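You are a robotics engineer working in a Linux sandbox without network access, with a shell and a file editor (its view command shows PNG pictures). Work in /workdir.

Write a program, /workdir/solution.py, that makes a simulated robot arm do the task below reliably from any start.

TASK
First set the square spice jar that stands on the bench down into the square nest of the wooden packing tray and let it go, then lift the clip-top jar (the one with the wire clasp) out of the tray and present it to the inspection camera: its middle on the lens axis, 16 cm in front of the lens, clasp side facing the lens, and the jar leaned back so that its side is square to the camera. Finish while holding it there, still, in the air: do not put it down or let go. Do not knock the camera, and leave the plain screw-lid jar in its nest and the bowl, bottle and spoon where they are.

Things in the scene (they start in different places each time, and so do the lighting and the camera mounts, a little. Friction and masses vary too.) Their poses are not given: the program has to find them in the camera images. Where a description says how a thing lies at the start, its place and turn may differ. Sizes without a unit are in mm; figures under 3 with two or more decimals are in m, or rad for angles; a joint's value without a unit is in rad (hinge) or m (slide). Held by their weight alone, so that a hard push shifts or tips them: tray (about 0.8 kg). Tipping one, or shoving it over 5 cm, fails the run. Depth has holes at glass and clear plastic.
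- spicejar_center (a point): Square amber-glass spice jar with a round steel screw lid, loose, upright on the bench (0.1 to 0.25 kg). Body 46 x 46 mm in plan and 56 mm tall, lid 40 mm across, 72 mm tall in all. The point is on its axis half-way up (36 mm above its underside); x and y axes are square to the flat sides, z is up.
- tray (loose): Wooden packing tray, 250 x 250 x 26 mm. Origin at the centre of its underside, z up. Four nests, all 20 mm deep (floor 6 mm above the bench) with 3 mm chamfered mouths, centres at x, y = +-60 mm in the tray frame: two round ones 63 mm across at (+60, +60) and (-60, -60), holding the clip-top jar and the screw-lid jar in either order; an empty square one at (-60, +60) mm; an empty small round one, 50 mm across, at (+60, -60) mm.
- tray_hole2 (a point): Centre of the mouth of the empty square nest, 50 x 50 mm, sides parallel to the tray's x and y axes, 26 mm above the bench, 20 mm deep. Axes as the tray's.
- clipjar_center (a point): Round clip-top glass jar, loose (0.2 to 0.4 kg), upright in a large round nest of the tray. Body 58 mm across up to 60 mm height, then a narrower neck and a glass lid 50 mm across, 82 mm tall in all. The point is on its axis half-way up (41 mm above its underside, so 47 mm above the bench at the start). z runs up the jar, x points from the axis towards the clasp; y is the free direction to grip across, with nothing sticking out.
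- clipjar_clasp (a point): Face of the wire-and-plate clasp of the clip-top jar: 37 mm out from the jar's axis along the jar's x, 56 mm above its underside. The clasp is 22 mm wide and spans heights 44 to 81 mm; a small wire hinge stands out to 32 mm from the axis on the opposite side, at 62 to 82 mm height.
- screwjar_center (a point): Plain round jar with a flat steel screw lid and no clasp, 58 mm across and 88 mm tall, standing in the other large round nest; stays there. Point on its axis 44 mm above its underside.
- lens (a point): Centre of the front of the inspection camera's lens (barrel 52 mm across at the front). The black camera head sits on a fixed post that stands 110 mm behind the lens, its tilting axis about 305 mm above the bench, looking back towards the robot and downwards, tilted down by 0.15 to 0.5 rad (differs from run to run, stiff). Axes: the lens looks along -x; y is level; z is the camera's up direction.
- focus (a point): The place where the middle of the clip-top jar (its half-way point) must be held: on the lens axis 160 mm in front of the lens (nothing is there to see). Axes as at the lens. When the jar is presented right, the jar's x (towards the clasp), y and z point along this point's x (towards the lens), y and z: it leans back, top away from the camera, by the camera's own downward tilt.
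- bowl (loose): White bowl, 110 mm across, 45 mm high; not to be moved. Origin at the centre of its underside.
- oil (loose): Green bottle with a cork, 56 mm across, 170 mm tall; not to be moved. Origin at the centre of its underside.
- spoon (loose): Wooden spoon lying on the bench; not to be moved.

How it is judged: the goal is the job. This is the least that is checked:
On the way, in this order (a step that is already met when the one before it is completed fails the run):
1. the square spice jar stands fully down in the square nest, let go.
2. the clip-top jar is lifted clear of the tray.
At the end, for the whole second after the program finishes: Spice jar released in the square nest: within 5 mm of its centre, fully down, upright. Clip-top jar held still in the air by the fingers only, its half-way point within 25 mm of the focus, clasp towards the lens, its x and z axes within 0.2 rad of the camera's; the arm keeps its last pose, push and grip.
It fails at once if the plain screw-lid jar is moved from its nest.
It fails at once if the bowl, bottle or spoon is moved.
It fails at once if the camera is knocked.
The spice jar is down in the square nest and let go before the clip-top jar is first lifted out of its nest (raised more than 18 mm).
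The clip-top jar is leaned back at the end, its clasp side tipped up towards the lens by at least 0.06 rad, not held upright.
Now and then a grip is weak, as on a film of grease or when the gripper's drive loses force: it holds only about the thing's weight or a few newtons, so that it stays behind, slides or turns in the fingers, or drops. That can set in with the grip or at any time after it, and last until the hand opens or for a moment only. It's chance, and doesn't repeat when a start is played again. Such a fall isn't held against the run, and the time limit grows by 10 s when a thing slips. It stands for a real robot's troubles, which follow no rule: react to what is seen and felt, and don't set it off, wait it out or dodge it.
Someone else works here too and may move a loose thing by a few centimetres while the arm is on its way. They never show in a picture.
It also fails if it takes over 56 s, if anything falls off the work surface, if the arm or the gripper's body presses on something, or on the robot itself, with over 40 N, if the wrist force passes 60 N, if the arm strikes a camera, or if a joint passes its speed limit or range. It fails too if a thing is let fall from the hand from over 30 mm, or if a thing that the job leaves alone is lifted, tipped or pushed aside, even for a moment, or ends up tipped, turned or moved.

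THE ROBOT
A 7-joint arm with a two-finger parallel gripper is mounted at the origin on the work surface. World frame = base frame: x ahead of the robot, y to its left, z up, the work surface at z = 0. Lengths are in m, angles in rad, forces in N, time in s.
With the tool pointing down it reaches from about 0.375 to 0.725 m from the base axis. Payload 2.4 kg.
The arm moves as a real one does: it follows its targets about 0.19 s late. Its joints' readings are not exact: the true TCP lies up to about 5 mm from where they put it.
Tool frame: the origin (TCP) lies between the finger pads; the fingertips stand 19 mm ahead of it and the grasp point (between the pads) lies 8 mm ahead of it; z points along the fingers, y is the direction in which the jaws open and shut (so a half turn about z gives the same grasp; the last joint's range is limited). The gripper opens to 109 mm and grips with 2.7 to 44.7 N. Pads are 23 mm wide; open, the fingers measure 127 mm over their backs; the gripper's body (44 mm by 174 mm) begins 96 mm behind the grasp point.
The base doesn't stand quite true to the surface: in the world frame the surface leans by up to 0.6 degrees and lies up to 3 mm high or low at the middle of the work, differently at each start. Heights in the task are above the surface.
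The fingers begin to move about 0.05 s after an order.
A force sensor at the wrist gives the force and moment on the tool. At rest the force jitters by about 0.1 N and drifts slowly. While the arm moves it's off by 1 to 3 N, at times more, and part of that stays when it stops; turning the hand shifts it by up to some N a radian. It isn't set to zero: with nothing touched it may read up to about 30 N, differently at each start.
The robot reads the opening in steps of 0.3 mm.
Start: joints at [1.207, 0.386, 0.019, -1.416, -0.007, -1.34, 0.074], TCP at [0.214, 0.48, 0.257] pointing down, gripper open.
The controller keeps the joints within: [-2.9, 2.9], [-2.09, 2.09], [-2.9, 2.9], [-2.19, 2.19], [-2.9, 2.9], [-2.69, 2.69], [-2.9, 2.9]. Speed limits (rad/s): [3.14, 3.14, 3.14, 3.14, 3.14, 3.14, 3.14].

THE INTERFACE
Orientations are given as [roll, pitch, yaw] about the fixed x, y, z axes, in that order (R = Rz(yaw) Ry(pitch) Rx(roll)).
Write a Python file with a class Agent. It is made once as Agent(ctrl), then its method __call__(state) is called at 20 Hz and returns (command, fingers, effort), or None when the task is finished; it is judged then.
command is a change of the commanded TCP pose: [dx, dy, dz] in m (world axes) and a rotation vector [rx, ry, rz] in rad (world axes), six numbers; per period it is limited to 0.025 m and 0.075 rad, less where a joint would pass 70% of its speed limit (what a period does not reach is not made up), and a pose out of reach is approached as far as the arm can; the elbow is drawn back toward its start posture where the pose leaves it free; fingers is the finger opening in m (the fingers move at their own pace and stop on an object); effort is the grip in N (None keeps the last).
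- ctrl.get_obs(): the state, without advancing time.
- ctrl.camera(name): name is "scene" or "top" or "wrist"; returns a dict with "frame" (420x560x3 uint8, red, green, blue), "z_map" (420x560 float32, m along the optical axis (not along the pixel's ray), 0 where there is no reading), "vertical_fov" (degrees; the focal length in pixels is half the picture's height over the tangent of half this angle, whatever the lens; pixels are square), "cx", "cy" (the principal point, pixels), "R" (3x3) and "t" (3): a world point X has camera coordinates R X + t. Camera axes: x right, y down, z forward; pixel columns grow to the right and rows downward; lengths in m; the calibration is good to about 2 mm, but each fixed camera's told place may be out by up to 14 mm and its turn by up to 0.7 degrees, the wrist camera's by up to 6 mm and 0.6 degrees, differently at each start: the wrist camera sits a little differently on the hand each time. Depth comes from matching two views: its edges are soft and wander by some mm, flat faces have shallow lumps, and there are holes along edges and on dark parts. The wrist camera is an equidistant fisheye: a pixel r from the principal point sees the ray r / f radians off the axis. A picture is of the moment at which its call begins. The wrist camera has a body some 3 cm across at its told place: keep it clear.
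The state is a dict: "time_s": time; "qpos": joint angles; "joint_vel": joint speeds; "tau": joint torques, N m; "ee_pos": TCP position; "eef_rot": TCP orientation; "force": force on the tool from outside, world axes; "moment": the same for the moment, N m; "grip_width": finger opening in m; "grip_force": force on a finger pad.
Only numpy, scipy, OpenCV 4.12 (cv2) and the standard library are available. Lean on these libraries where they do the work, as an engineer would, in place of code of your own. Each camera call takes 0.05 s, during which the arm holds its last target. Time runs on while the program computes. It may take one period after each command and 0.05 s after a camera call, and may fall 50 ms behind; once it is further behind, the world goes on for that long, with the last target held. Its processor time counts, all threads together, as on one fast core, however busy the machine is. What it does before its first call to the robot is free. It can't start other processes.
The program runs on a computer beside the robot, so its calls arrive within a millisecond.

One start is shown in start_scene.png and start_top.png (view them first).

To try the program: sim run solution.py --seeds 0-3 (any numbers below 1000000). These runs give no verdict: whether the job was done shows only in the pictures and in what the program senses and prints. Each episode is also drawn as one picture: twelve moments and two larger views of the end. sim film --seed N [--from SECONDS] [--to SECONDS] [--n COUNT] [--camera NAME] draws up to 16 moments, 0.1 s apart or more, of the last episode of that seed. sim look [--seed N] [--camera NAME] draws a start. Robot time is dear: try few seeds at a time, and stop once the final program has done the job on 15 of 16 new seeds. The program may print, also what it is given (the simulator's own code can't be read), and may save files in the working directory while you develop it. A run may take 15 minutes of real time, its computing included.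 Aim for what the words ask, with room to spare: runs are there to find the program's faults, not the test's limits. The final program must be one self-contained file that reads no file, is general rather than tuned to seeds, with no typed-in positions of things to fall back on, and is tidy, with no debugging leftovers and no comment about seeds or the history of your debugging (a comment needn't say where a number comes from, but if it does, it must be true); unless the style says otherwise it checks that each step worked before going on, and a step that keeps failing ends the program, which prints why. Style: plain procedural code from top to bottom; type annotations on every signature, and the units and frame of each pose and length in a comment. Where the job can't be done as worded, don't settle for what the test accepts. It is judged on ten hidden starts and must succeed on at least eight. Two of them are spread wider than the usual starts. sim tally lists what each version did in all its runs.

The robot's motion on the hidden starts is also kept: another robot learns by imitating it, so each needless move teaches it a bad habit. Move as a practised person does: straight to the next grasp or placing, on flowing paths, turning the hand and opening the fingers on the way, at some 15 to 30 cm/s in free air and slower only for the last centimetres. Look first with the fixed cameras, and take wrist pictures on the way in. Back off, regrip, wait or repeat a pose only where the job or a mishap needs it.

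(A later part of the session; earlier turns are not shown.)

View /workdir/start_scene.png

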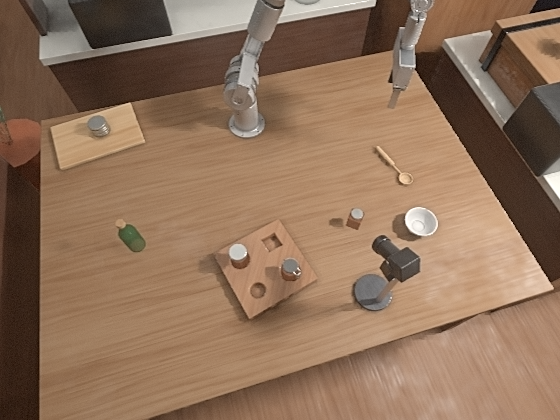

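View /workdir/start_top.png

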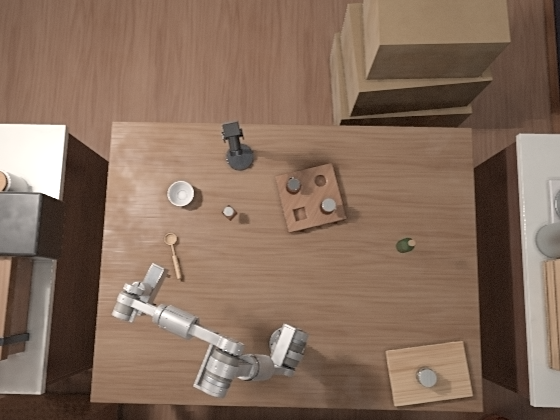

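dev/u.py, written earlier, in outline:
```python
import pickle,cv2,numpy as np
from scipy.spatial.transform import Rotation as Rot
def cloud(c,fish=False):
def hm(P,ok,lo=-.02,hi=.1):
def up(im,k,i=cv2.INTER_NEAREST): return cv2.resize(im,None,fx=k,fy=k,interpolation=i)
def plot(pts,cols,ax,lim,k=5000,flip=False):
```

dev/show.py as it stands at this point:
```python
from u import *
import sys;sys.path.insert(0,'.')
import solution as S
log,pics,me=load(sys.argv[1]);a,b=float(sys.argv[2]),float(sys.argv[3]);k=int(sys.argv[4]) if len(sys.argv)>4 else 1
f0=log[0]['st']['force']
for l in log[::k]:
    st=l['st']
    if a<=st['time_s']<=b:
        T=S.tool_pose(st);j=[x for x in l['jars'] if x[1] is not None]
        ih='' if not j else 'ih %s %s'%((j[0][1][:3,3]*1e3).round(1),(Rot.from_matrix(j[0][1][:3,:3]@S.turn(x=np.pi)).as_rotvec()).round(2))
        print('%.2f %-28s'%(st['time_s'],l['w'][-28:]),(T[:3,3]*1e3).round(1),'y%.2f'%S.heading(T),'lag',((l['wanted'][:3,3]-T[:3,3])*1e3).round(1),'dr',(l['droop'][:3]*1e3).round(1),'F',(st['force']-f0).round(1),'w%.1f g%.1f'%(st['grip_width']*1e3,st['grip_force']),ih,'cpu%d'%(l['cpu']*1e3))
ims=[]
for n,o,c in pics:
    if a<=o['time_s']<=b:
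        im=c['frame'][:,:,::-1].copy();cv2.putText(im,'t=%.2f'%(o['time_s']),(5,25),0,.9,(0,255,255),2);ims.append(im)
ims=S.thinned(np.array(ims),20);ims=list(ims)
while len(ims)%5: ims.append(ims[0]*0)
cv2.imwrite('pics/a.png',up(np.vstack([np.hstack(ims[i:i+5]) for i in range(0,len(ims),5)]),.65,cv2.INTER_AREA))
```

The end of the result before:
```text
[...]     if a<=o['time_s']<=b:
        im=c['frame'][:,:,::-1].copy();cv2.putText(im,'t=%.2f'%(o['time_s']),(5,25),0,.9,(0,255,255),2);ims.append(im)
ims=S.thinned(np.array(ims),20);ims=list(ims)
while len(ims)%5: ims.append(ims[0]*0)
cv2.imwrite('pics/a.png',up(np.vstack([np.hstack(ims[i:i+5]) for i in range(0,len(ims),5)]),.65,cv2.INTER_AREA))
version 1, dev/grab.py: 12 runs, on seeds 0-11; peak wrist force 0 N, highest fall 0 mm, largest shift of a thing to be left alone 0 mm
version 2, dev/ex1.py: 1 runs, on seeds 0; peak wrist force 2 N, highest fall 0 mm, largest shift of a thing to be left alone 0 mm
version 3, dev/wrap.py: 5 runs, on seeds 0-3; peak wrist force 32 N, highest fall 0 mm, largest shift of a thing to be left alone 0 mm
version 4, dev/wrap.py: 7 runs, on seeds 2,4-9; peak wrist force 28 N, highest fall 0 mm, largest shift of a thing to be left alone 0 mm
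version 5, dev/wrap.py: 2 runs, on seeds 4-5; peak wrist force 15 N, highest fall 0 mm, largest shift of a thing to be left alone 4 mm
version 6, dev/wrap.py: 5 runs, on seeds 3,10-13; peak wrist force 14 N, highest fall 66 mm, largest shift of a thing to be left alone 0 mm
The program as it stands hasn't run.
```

```bash
cd /workdir && cat > dev/dr.py <<'E'
from u import *
import sys
for tag in sys.argv[1:]:
    import pickle
    log=pickle.load(open('data/run_%s.pkl'%tag,'rb'))[0]
    D=np.array([l['droop'] for l in log]);print(tag,len(log),'min',(D.min(0)*1e3).round(1),'max',(D.max(0)*1e3).round(1))
E
python3 dev/dr.py 8777 4109 6901 0981 3644 6913 7791 9150 3560 5655 3422 7888 1378 7769; python3 dev/show.py 0981 8 26 4
```

```text
8.00 get_hold/take/follow         [ 463.7 -244.8  145.8] y-0.40 lag [  0.5 -34.1 -14.8] dr [-0.5  0.3 -0.6] F [-0.  -1.  -0.1] w88.0 g0.0  cpu1
8.25 get_hold/take/follow         [ 463.8 -278.5  129.9] y-0.59 lag [  0.8  -4.  -30.3] dr [-0.6  0.2 -0.8] F [-0.8 -0.2 -0.7] w88.0 g0.0  cpu1
8.50 get_hold/take/follow         [ 465.4 -284.5   99.3] y-0.62 lag [ -0.4   2.1 -32.1] dr [-1.8  1.  -0.8] F [ 0.2 -0.7 -0.4] w88.0 g0.0  cpu1
8.75 get_hold/take                [ 465.5 -281.7   67.9] y-0.61 lag [ -0.3  -0.6 -12.1] dr [-2.1  0.8 -0.8] F [-0.3 -0.2 -1.3] w88.0 g0.0  cpu0
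8.95 get_hold/take                [ 465.9 -280.    57.3] y-0.61 lag [-0.7 -2.2 -1.6] dr [-1.7 -1.  -1.1] F [ 0.2 -0.4 -0.3] w78.8 g0.0  cpu0
9.15 present/follow               [ 464.7 -282.1   55.5] y-0.62 lag [ 0.5 -0.2  2. ] dr [-1.7 -1.  -1.1] F [0.6 0.7 7.1] w57.6 g30.0 ih [ 1.1 -0.5 50.9] [0.   0.   0.01] cpu36
9.40 present/follow               [ 464.7 -282.3   55.6] y-0.62 lag [ 0.6  0.2 31.7] dr [-1.3 -0.8 -0.7] F [-0.1  0.1 -2.1] w57.6 g30.0 ih [ 1.5 -0.6 51.3] [0.   0.01 0.01] cpu29
9.65 present/follow               [ 462.2 -282.1   79.3] y-0.62 lag [12.  30.7 56.5] dr [ 0.9 -0.  -0.6] F [-0.7 -1.2 -4.4] w57.6 g30.0 ih [ 0.5 -0.9 50.9] [ 0.01 -0.01  0.01] cpu31
9.90 present/follow               [ 473.4 -260.7  126.8] y-0.61 lag [16.7 63.5 35.1] dr [ 0.1  0.1 -0.5] F [ 0.3 -1.7 -2.5] w57.6 g30.0 ih [ 0.4 -0.6 50.6] [ 0.   -0.01  0.02] cpu27
10.15 present/follow               [ 487.2 -208.7  156.7] y-0.57 lag [19.8 69.5 20.8] dr [-0.2  0.1 -0.5] F [-0.5 -0.8 -4.5] w57.6 g30.0 ih [ 0.2 -0.7 50.7] [ 0.   -0.01  0.01] cpu27
10.40 present/follow               [ 503.2 -152.5  174.1] y-0.54 lag [21.  72.6 13.5] dr [-0.2  0.  -0.3] F [-0.3 -0.1 -4.8] w57.6 g30.0 ih [ 0.1 -1.  50.6] [ 0.01 -0.01 -0.01] cpu27
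10.65 recover/put_back/stop_short  [520.9 -94.5 186. ] y-0.52 lag [ -6.4 -21.1  -4.4] dr [-0.2  0.  -0.3] F [-1.6 -1.2 -1.1] w68.6 g0.0 ih [ 0.1 -1.  50.6] [ 0.01 -0.01 -0.01] cpu0
10.90 ver/put_back/set_down/follow [ 514.4 -117.2  183.8] y-0.53 lag [ -0.7  11.4 -11.8] dr [-0.4  0.5 -0.8] F [-0.7 -2.  -0.2] w69.9 g0.0 ih [ 0.1 -1.  50.6] [ 0.01 -0.01 -0.01] cpu1
11.15 recover/stop_short           [ 513.9 -103.9  168.6] y-0.51 lag [0. 0. 0.] dr [-0.3  0.4 -0.8] F [ 0.3 -1.2 -0.4] w39.5 g0.0 ih [ 0.1 -1.  50.6] [ 0.01 -0.01 -0.01] cpu0
11.35 recover/let_go               [514.9 -93.  157.5] y-0.50 lag [ -1.  -10.9  11. ] dr [-0.3  0.4 -0.8] F [ 0.2  0.1 -0.2] w33.1 g0.0  cpu0
11.55 recover/let_go               [ 513.5 -103.9  165.3] y-0.51 lag [ 0.4 -0.   3.3] dr [-0.3  0.4 -0.8] F [-0.1 -0.9 -0.2] w56.1 g0.0  cpu0
11.75 recover                      [ 513.9 -105.1  167.4] y-0.51 lag [0.1 1.2 1.2] dr [-0.3  1.1 -0. ] F [-0.2 -0.6 -0.9] w84.4 g0.0  cpu0
11.95 recover                      [ 514.3 -104.   168.4] y-0.51 lag [-0.4  0.1  0.1] dr [-0.6  1.  -0. ] F [ 0.5 -0.2 -0.9] w88.0 g0.0  cpu0
12.28 et_hold/stand_up/take/follow [ 514.6 -102.3  168.8] y-0.51 lag [-0.3  1.1 -1.2] dr [-0.8 -0.  -0.2] F [ 0.1 -0.4 -0.5] w88.0 g0.0  cpu1
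12.53 et_hold/stand_up/take/follow [ 515.6 -104.5  167.8] y-0.55 lag [  8.2  36.4 -11.3] dr [-1.9  0.2 -0.7] F [-0.5 -2.1  0.6] w88.0 g0.0  cpu3
12.78 et_hold/stand_up/take/follow [523.9 -70.8 157.4] y-0.64 lag [ 10.   56.8 -25.1] dr [-1.9  0.2 -0.7] F [ 0.3 -0.4  0.1] w88.0 g0.0  cpu1
13.03 et_hold/stand_up/take/follow [531.9 -30.2 137.1] y-0.74 lag [ 14.9  62.2 -35.4] dr [-1.5  0.1 -0.9] F [ 0.6 -0.2  1.1] w88.0 g0.0  cpu2
13.28 et_hold/stand_up/take/follow [542.7  14.3 106.6] y-0.85 lag [ 16.8  25.9 -30.8] dr [-0.9  0.2 -1.1] F [-0.1 -2.7 -0.2] w88.0 g0.0  cpu1
13.53 et_hold/stand_up/take/follow [555.6  30.4  81.9] y-0.92 lag [ 17.8 -10.2 -28. ] dr [-0.2  2.9 -1.4] F [-0.1 -0.9 -1.8] w88.0 g0.0  cpu1
13.78 et_hold/stand_up/take/follow [570.1  17.6  60.3] y-0.92 lag [ 14.8 -14.  -24.9] dr [ 0.4  1.9 -1.8] F [-0.1 -1.1  1.2] w88.0 g0.0  cpu2
14.03 get_hold/stand_up/take       [580.9  -3.   44.1] y-0.90 lag [  5.6   4.6 -11. ] dr [ 1.4  2.  -3. ] F [-1.7  0.1 -0.4] w88.0 g0.0  cpu0
14.22 get_hold/stand_up/take       [584.8  -5.   40.4] y-0.89 lag [ 1.7  6.6 -7.2] dr [ 2.3  4.9 -5.1] F [ 1.1 -0.6  0.8] w65.0 g0.4  cpu0
14.47 old/stand_up/set_down/follow [585.1  -3.9  39.1] y-0.88 lag [1.5 5.5 2. ] dr [ 3.2  7.2 -8.3] F [-0.2 -0.6  5.9] w57.6 g30.0 ih [10.5 -0.6 30.1] [-0.56  0.54 -1.58] cpu1
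14.72 old/stand_up/set_down/follow [584.3   1.1  40.9] y-0.89 lag [ 2.2  0.5 41. ] dr [ 4.5  8.  -8.7] F [-0.6  0.  -6.1] w57.6 g30.0 ih [10.4 -0.6 30.4] [-0.58  0.53 -1.61] cpu1
14.97 old/stand_up/set_down/follow [586.5   3.7  78.3] y-0.89 lag [ 0.2 -2.5 18.3] dr [ 4.6  6.6 -8.7] F [-0.4 -0.4 -3.9] w57.6 g30.0 ih [ 9.8 -0.7 30.5] [-0.59  0.51 -1.66] cpu2
15.22 old/stand_up/set_down/follow [586.6   1.4  93.3] y-0.94 lag [1.  0.7 5. ] dr [ 4.6  5.8 -7.9] F [-1.1 -1.3 -3. ] w57.6 g30.0 ih [10.1 -0.9 30.3] [-0.64  0.49 -1.79] cpu1
15.47 old/stand_up/set_down/follow [587.3  -3.6  96.2] y-1.04 lag [ 2.6  8.5 -0.5] dr [ 5.1  7.7 -5.7] F [ 0.3 -2.5 -2.8] w57.6 g30.0 ih [10.4 -0.5 30.3] [-0.66  0.47 -1.84] cpu2
15.72 old/stand_up/set_down/follow [589.4   0.6  95.2] y-1.09 lag [ 3.8  7.2 -4.8] dr [ 5.7  7.5 -5. ] F [ 1.  -2.9 -3.7] w57.6 g30.0 ih [10.2 -0.2 30.6] [-0.67  0.46 -1.84] cpu1
15.97 old/stand_up/set_down/follow [592.9   3.9  91. ] y-1.07 lag [ 3.4  7.4 -7.7] dr [ 6.4  8.1 -5. ] F [ 0.8 -3.7 -5.5] w57.6 g30.0 ih [10.4 -0.1 30.6] [-0.67  0.46 -1.85] cpu1
16.23 old/stand_up/set_down/follow [597.4   8.7  86.6] y-1.02 lag [  1.9   5.8 -12.4] dr [ 6.2  8.  -6.1] F [-0.  -1.8 -2.7] w57.6 g30.0 ih [10.6 -0.1 30.6] [-0.68  0.46 -1.84] cpu2
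16.48 old/stand_up/set_down/follow [600.5  11.8  76.1] y-0.95 lag [  1.1   5.4 -13. ] dr [ 5.4  8.5 -6.6] F [-0.9 -1.2 -3.9] w57.6 g30.0 ih [10.8  0.1 30.5] [-0.68  0.45 -1.85] cpu1
16.73 old/stand_up/set_down/follow [601.9   9.3  63.6] y-0.91 lag [  0.1   8.4 -10.8] dr [ 5.1 11.4 -6.9] F [-0.6 -3.4 -3.8] w57.6 g30.0 ih [10.7 -0.1 30.6] [-0.68  0.45 -1.86] cpu1
16.98 old/stand_up/set_down/follow [602.3  14.9  53.1] y-0.88 lag [ -0.3   3.1 -15.3] dr [ 4.9 12.6 -7. ] F [-0.1 -0.1 -3.4] w57.6 g30.0 ih [11.1  0.3 30.3] [-0.68  0.45 -1.84] cpu2
17.23 get_hold/stand_up/set_down   [602.3  22.2  39.2] y-0.86 lag [-0.1 -4.  -7.9] dr [ 4.5  9.9 -7.2] F [ 0.4 -0.5 -4.3] w57.6 g30.0 ih [11.1  0.5 30.2] [-0.68  0.45 -1.83] cpu0
17.43 get_hold/stand_up/set_down   [602.3  20.6  33.3] y-0.86 lag [-0.1 -2.4 -2. ] dr [ 4.5  9.9 -7.2] F [-0.4 -0.9 -4. ] w57.6 g30.0 ih [11.1  0.5 30.2] [-0.68  0.45 -1.83] cpu0
17.62 get_hold/stand_up/set_down   [602.3  20.4  33.1] y-0.86 lag [-0.2 -2.1 -3.4] dr [ 4.5  9.9 -7.2] F [ 0.  -1.1 -1.4] w57.6 g30.0 ih [11.1  0.5 30.2] [-0.68  0.45 -1.83] cpu0
17.88 get_hold/take/follow         [602.6  19.7  32.6] y-0.86 lag [ 0.8 -2.9  2.7] dr [ 4.5  9.9 -7.2] F [ 0.2 -0.2 -0.3] w66.6 g0.0  cpu21
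18.12 get_hold/take/follow         [603.8  18.5  37.2] y-0.86 lag [ 11.  -16.2  20. ] dr [ 4.4  6.7 -7.5] F [-0.7 -0.8 -0.8] w87.7 g0.0  cpu2
18.38 get_hold/take/follow         [617.3  -0.3  61.8] y-0.87 lag [ 15.5 -20.1  29.7] dr [ 4.2  3.8 -7.6] F [-1.3  0.6 -0.3] w88.0 g0.0  cpu1
18.62 get_hold/take/follow         [632.1 -28.9  91.1] y-0.87 lag [-0.4  4.3  9.9] dr [ 4.1  2.5 -7.7] F [-0.1 -1.7  0. ] w88.0 g0.0  cpu2
18.88 get_hold/take/follow         [630.4 -33.1  99.8] y-0.72 lag [-13.9  11.    9.3] dr [ 4.   6.8 -7.6] F [ 0.5  0.5 -1.4] w88.0 g0.0  cpu1
19.12 get_hold/take/follow         [617.  -18.  107.7] y-0.50 lag [-18.3   1.5   8.3] dr [ 4.   4.5 -7. ] F [ 0.4 -0.3 -1.3] w88.0 g0.0  cpu1
19.38 get_hold/take/follow         [599.9 -14.5 115.2] y-0.27 lag [-15.1   4.8   6.1] dr [ 3.8  3.  -6.8] F [ 0.1 -1.7 -0.5] w88.0 g0.0  cpu1
19.62 get_hold/take/follow         [586.   -9.3 120.9] y-0.03 lag [-9.4  7.4  4.5] dr [ 3.6  2.5 -6.6] F [ 0.2 -0.3 -0.4] w88.0 g0.0  cpu1
19.88 get_hold/take/follow         [577.8  -1.5 125.2] y0.18 lag [-2.6  7.5  2.6] dr [ 3.2  1.6 -6.6] F [ 0.6  0.1 -0.6] w88.0 g0.0  cpu2
20.12 get_hold/take/follow         [575.8   4.8 127.7] y0.41 lag [4.1 8.9 0.6] dr [ 3.   1.5 -6.7] F [-0.  -0.7 -1.3] w88.0 g0.0  cpu1
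20.38 get_hold/take/follow         [580.2  13.6 128.2] y0.64 lag [ 7.8  7.2 -2.8] dr [ 3.1  1.2 -6.8] F [-0.5 -0.8 -0.7] w88.0 g0.0  cpu1
20.62 get_hold/take/follow         [587.8  18.2 125.3] y0.86 lag [ 6.2  7.  -7.6] dr [ 3.2  1.5 -6.9] F [-0.1 -0.2 -1.6] w88.0 g0.0  cpu1
20.88 get_hold/take/follow         [593.6  20.3 116.3] y1.04 lag [  1.1   5.5 -26.8] dr [ 3.5  3.6 -7. ] F [ 0.4  0.8 -0.1] w88.0 g0.0  cpu1
21.12 get_hold/take/follow         [595.6  21.7  91.5] y1.07 lag [ -0.5   4.7 -33.1] dr [ 3.1  5.8 -7.1] F [0.5 0.3 0. ] w88.0 g0.0  cpu1
21.38 get_hold/take                [594.7  25.4  62.3] y1.09 lag [  0.8   1.1 -10.3] dr [ 3.5  6.2 -7.2] F [-0.6 -0.5 -0.5] w88.0 g0.0  cpu0
21.57 get_hold/take                [594.4  27.   54.3] y1.10 lag [ 1.  -0.5 -2.3] dr [ 3.8  6.  -7.9] F [-0.4  0.  -0.2] w72.2 g0.0  cpu0
21.82 present/follow               [594.5  26.8  53.2] y1.10 lag [ 0.9 -0.3  2.4] dr [ 4.1  5.9 -8.3] F [-0.2 -0.5  4.4] w57.6 g30.0 ih [-0.2 -1.2 51.9] [ 0.01 -0.01  0.01] cpu1
22.07 present/follow               [592.8  26.8  55.3] y1.09 lag [ 3.5  7.7 23.7] dr [ 5.3  5.5 -8.3] F [-0.2  0.  -5.2] w57.6 g30.0 ih [-0.  -1.3 51.9] [ 0.01 -0.01 -0.  ] cpu1
22.32 present/follow               [596.3  36.1  77.8] y0.98 lag [ 3.8 31.2 27.1] dr [ 6.   3.5 -8.1] F [-1.2  0.7 -3.1] w57.6 g30.0 ih [-0.3 -1.2 52. ] [ 0.01 -0.01 -0.01] cpu2
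22.57 present/follow               [602.4  68.  105.1] y0.77 lag [ 2.8 41.7 24.7] dr [ 6.   1.9 -8. ] F [-1.  -1.5 -2.8] w57.6 g30.0 ih [-0.3 -1.1 51.7] [ 0.01 -0.01  0.01] cpu1
22.82 present/follow               [606.9 111.7 129.7] y0.56 lag [ 3.1 42.8 23.2] dr [ 5.8  1.  -7.9] F [ 0.  -2.1 -3.2] w57.6 g30.0 ih [-0.7 -0.8 51.8] [ 0.   -0.02  0.  ] cpu1
23.07 present/follow               [611.1 155.5 152.1] y0.33 lag [ 3.5 43.6 21.8] dr [ 5.7  0.5 -7.8] F [-0.1  0.7 -4.5] w57.6 g30.0 ih [-0.6 -0.8 51.8] [ 0.   -0.02  0.01] cpu2
23.32 present/follow               [613.2 197.1 172.2] y0.12 lag [ 5.5 43.  20.2] dr [ 5.9  0.3 -7.6] F [ 1.7 -1.7 -3.4] w57.6 g30.0 ih [-0.5 -0.7 51.9] [ 0.   -0.01  0.  ] cpu1
23.57 present/follow               [616.6 237.3 189.3] y-0.10 lag [ 4.5 26.7 13.4] dr [ 6.2  0.2 -7.3] F [ 1.  -0.5 -4.7] w57.6 g30.0 ih [-0.5 -0.2 51.8] [-0.01 -0.01  0.  ] cpu1
23.82 present                      [617.5 262.2 198.6] y-0.27 lag [3.8 4.9 5.4] dr [ 7.3  0.1 -6. ] F [ 0.7  0.8 -3.4] w57.6 g30.0 ih [-0.4 -0.3 51.9] [-0.01 -0.01  0.01] cpu0
24.02 present                      [619.5 265.3 202.2] y-0.31 lag [1.8 1.8 1.9] dr [ 8.8  0.  -4.8] F [ 0.9  0.9 -3.8] w57.6 g30.0 ih [-0.4 -0.3 51.9] [-0.01 -0.01  0.01] cpu0
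24.23 present                      [623.5 261.8 205. ] y-0.33 lag [-2.2  5.3 -0.9] dr [ 8.8  0.  -4.8] F [-0.4 -0.3 -4.1] w57.6 g30.0 ih [-0.4 -0.3 51.9] [-0.01 -0.01  0.01] cpu0
24.43 present                      [625.8 258.9 205.3] y-0.33 lag [-4.5  8.2 -1.3] dr [ 8.8  0.  -4.8] F [-0.4 -0.2 -3.7] w57.6 g30.0 ih [-0.4 -0.3 51.9] [-0.01 -0.01  0.01] cpu0
24.62 present                      [626.1 260.5 204.7] y-0.33 lag [-4.9  6.6 -0.6] dr [ 8.8  0.  -4.8] F [ 0.1 -0.3 -4.1] w57.6 g30.0 ih [-0.4 -0.3 51.9] [-0.01 -0.01  0.01] cpu1
24.88 present/follow               [625.5 260.8 205.4] y-0.33 lag [-4.3  7.  -1. ] dr [ 8.   3.8 -5.5] F [-0.  -0.2 -4.1] w57.6 g30.0 ih [-0.3 -0.4 52. ] [-0.   -0.01 -0.01] cpu1
25.07 present                      [623.6 262.2 204.8] y-0.34 lag [-2.4  5.6 -0.4] dr [ 8.1  5.5 -5.8] F [ 0.4 -0.5 -4.2] w57.6 g30.0 ih [-0.3 -0.4 52. ] [-0.   -0.01 -0.01] cpu1
25.27 present                      [622.4 265.  204.8] y-0.35 lag [-1.2  2.7 -0.3] dr [ 8.1  5.5 -5.8] F [ 0.5 -0.5 -4.1] w57.6 g30.0 ih [-0.3 -0.4 52. ] [-0.   -0.01 -0.01] cpu0
25.48 present                      [622.  267.6 205.3] y-0.35 lag [-0.8  0.1 -0.9] dr [ 8.1  5.5 -5.8] F [ 0.3 -0.6 -3.8] w57.6 g30.0 ih [-0.3 -0.4 52. ] [-0.   -0.01 -0.01] cpu0
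Traceback (most recent call last):
  File "/workdir/dev/dr.py", line 5, in <module>
    log=pickle.load(open('data/run_%s.pkl'%tag,'rb'))[0]
        ~~~~~~~~~~~^^^^^^^^^^^^^^^^^^^^^^^^^^^^^^^^^^
_pickle.UnpicklingError: pickle data was truncated
```

```bash
cd /workdir && for t in 4109 6901 3644 6913 7791 9150 3560 5655 3422 7888 1378 7769; do python3 dev/dr.py $t 2>&1 | tail -1; done
```

```text
4109 189 min [-3.2 -0.2 -1.5 -0.4 -4.7 -1.3] max [0.1 2.3 0.3 4.5 1.7 4.1]
6901 231 min [-1.2 -0.3 -0.8 -0.7 -6.3 -1.7] max [0.3 2.4 1.5 4.9 1.6 2.1]
3644 341 min [-4.2 -0.3 -2.6 -0.  -7.5 -0.1] max [ 0.   3.9  0.2  6.3  2.4 10.4]
6913 260 min [-4.  -0.1 -2.1 -0.1 -7.7 -0.5] max [0.  2.9 0.3 5.4 4.7 7.1]
7791 205 min [-3.7 -0.  -2.  -0.4 -4.5 -0.9] max [0.1 3.8 0.5 5.4 4.8 8.2]
9150 160 min [-1.7 -0.3 -1.8 -0.4 -7.6 -3.7] max [1.6 1.9 1.2 4.5 2.7 3.7]
3560 192 min [-3.3 -0.  -2.3 -0.1 -0.5 -0.7] max [0.  3.3 0.  4.5 3.7 5.2]
5655 202 min [ -3.8  -0.2  -2.4  -0.4 -18.5 -32.3] max [ 0.8 13.2  1.8  4.   5.6  8.6]
3422 282 min [-4.4 -1.2 -2.3 -0.1 -5.6 -2.6] max [0.1 6.8 0.8 4.4 8.8 5.9]
7888 204 min [-2.1 -4.2 -2.2 -0.  -6.2 -7.9] max [1.8 2.1 0.  5.8 3.6 3.6]
1378 263 min [-2.4 -1.  -2.6  0.  -7.1 -4.9] max [1.  3.8 1.  5.7 5.4 9.8]
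7769 217 min [-4.8 -0.5 -2.2 -2.5 -6.3 -0.5] max [ 0.   4.2  0.   4.2  5.3 14.2]
```

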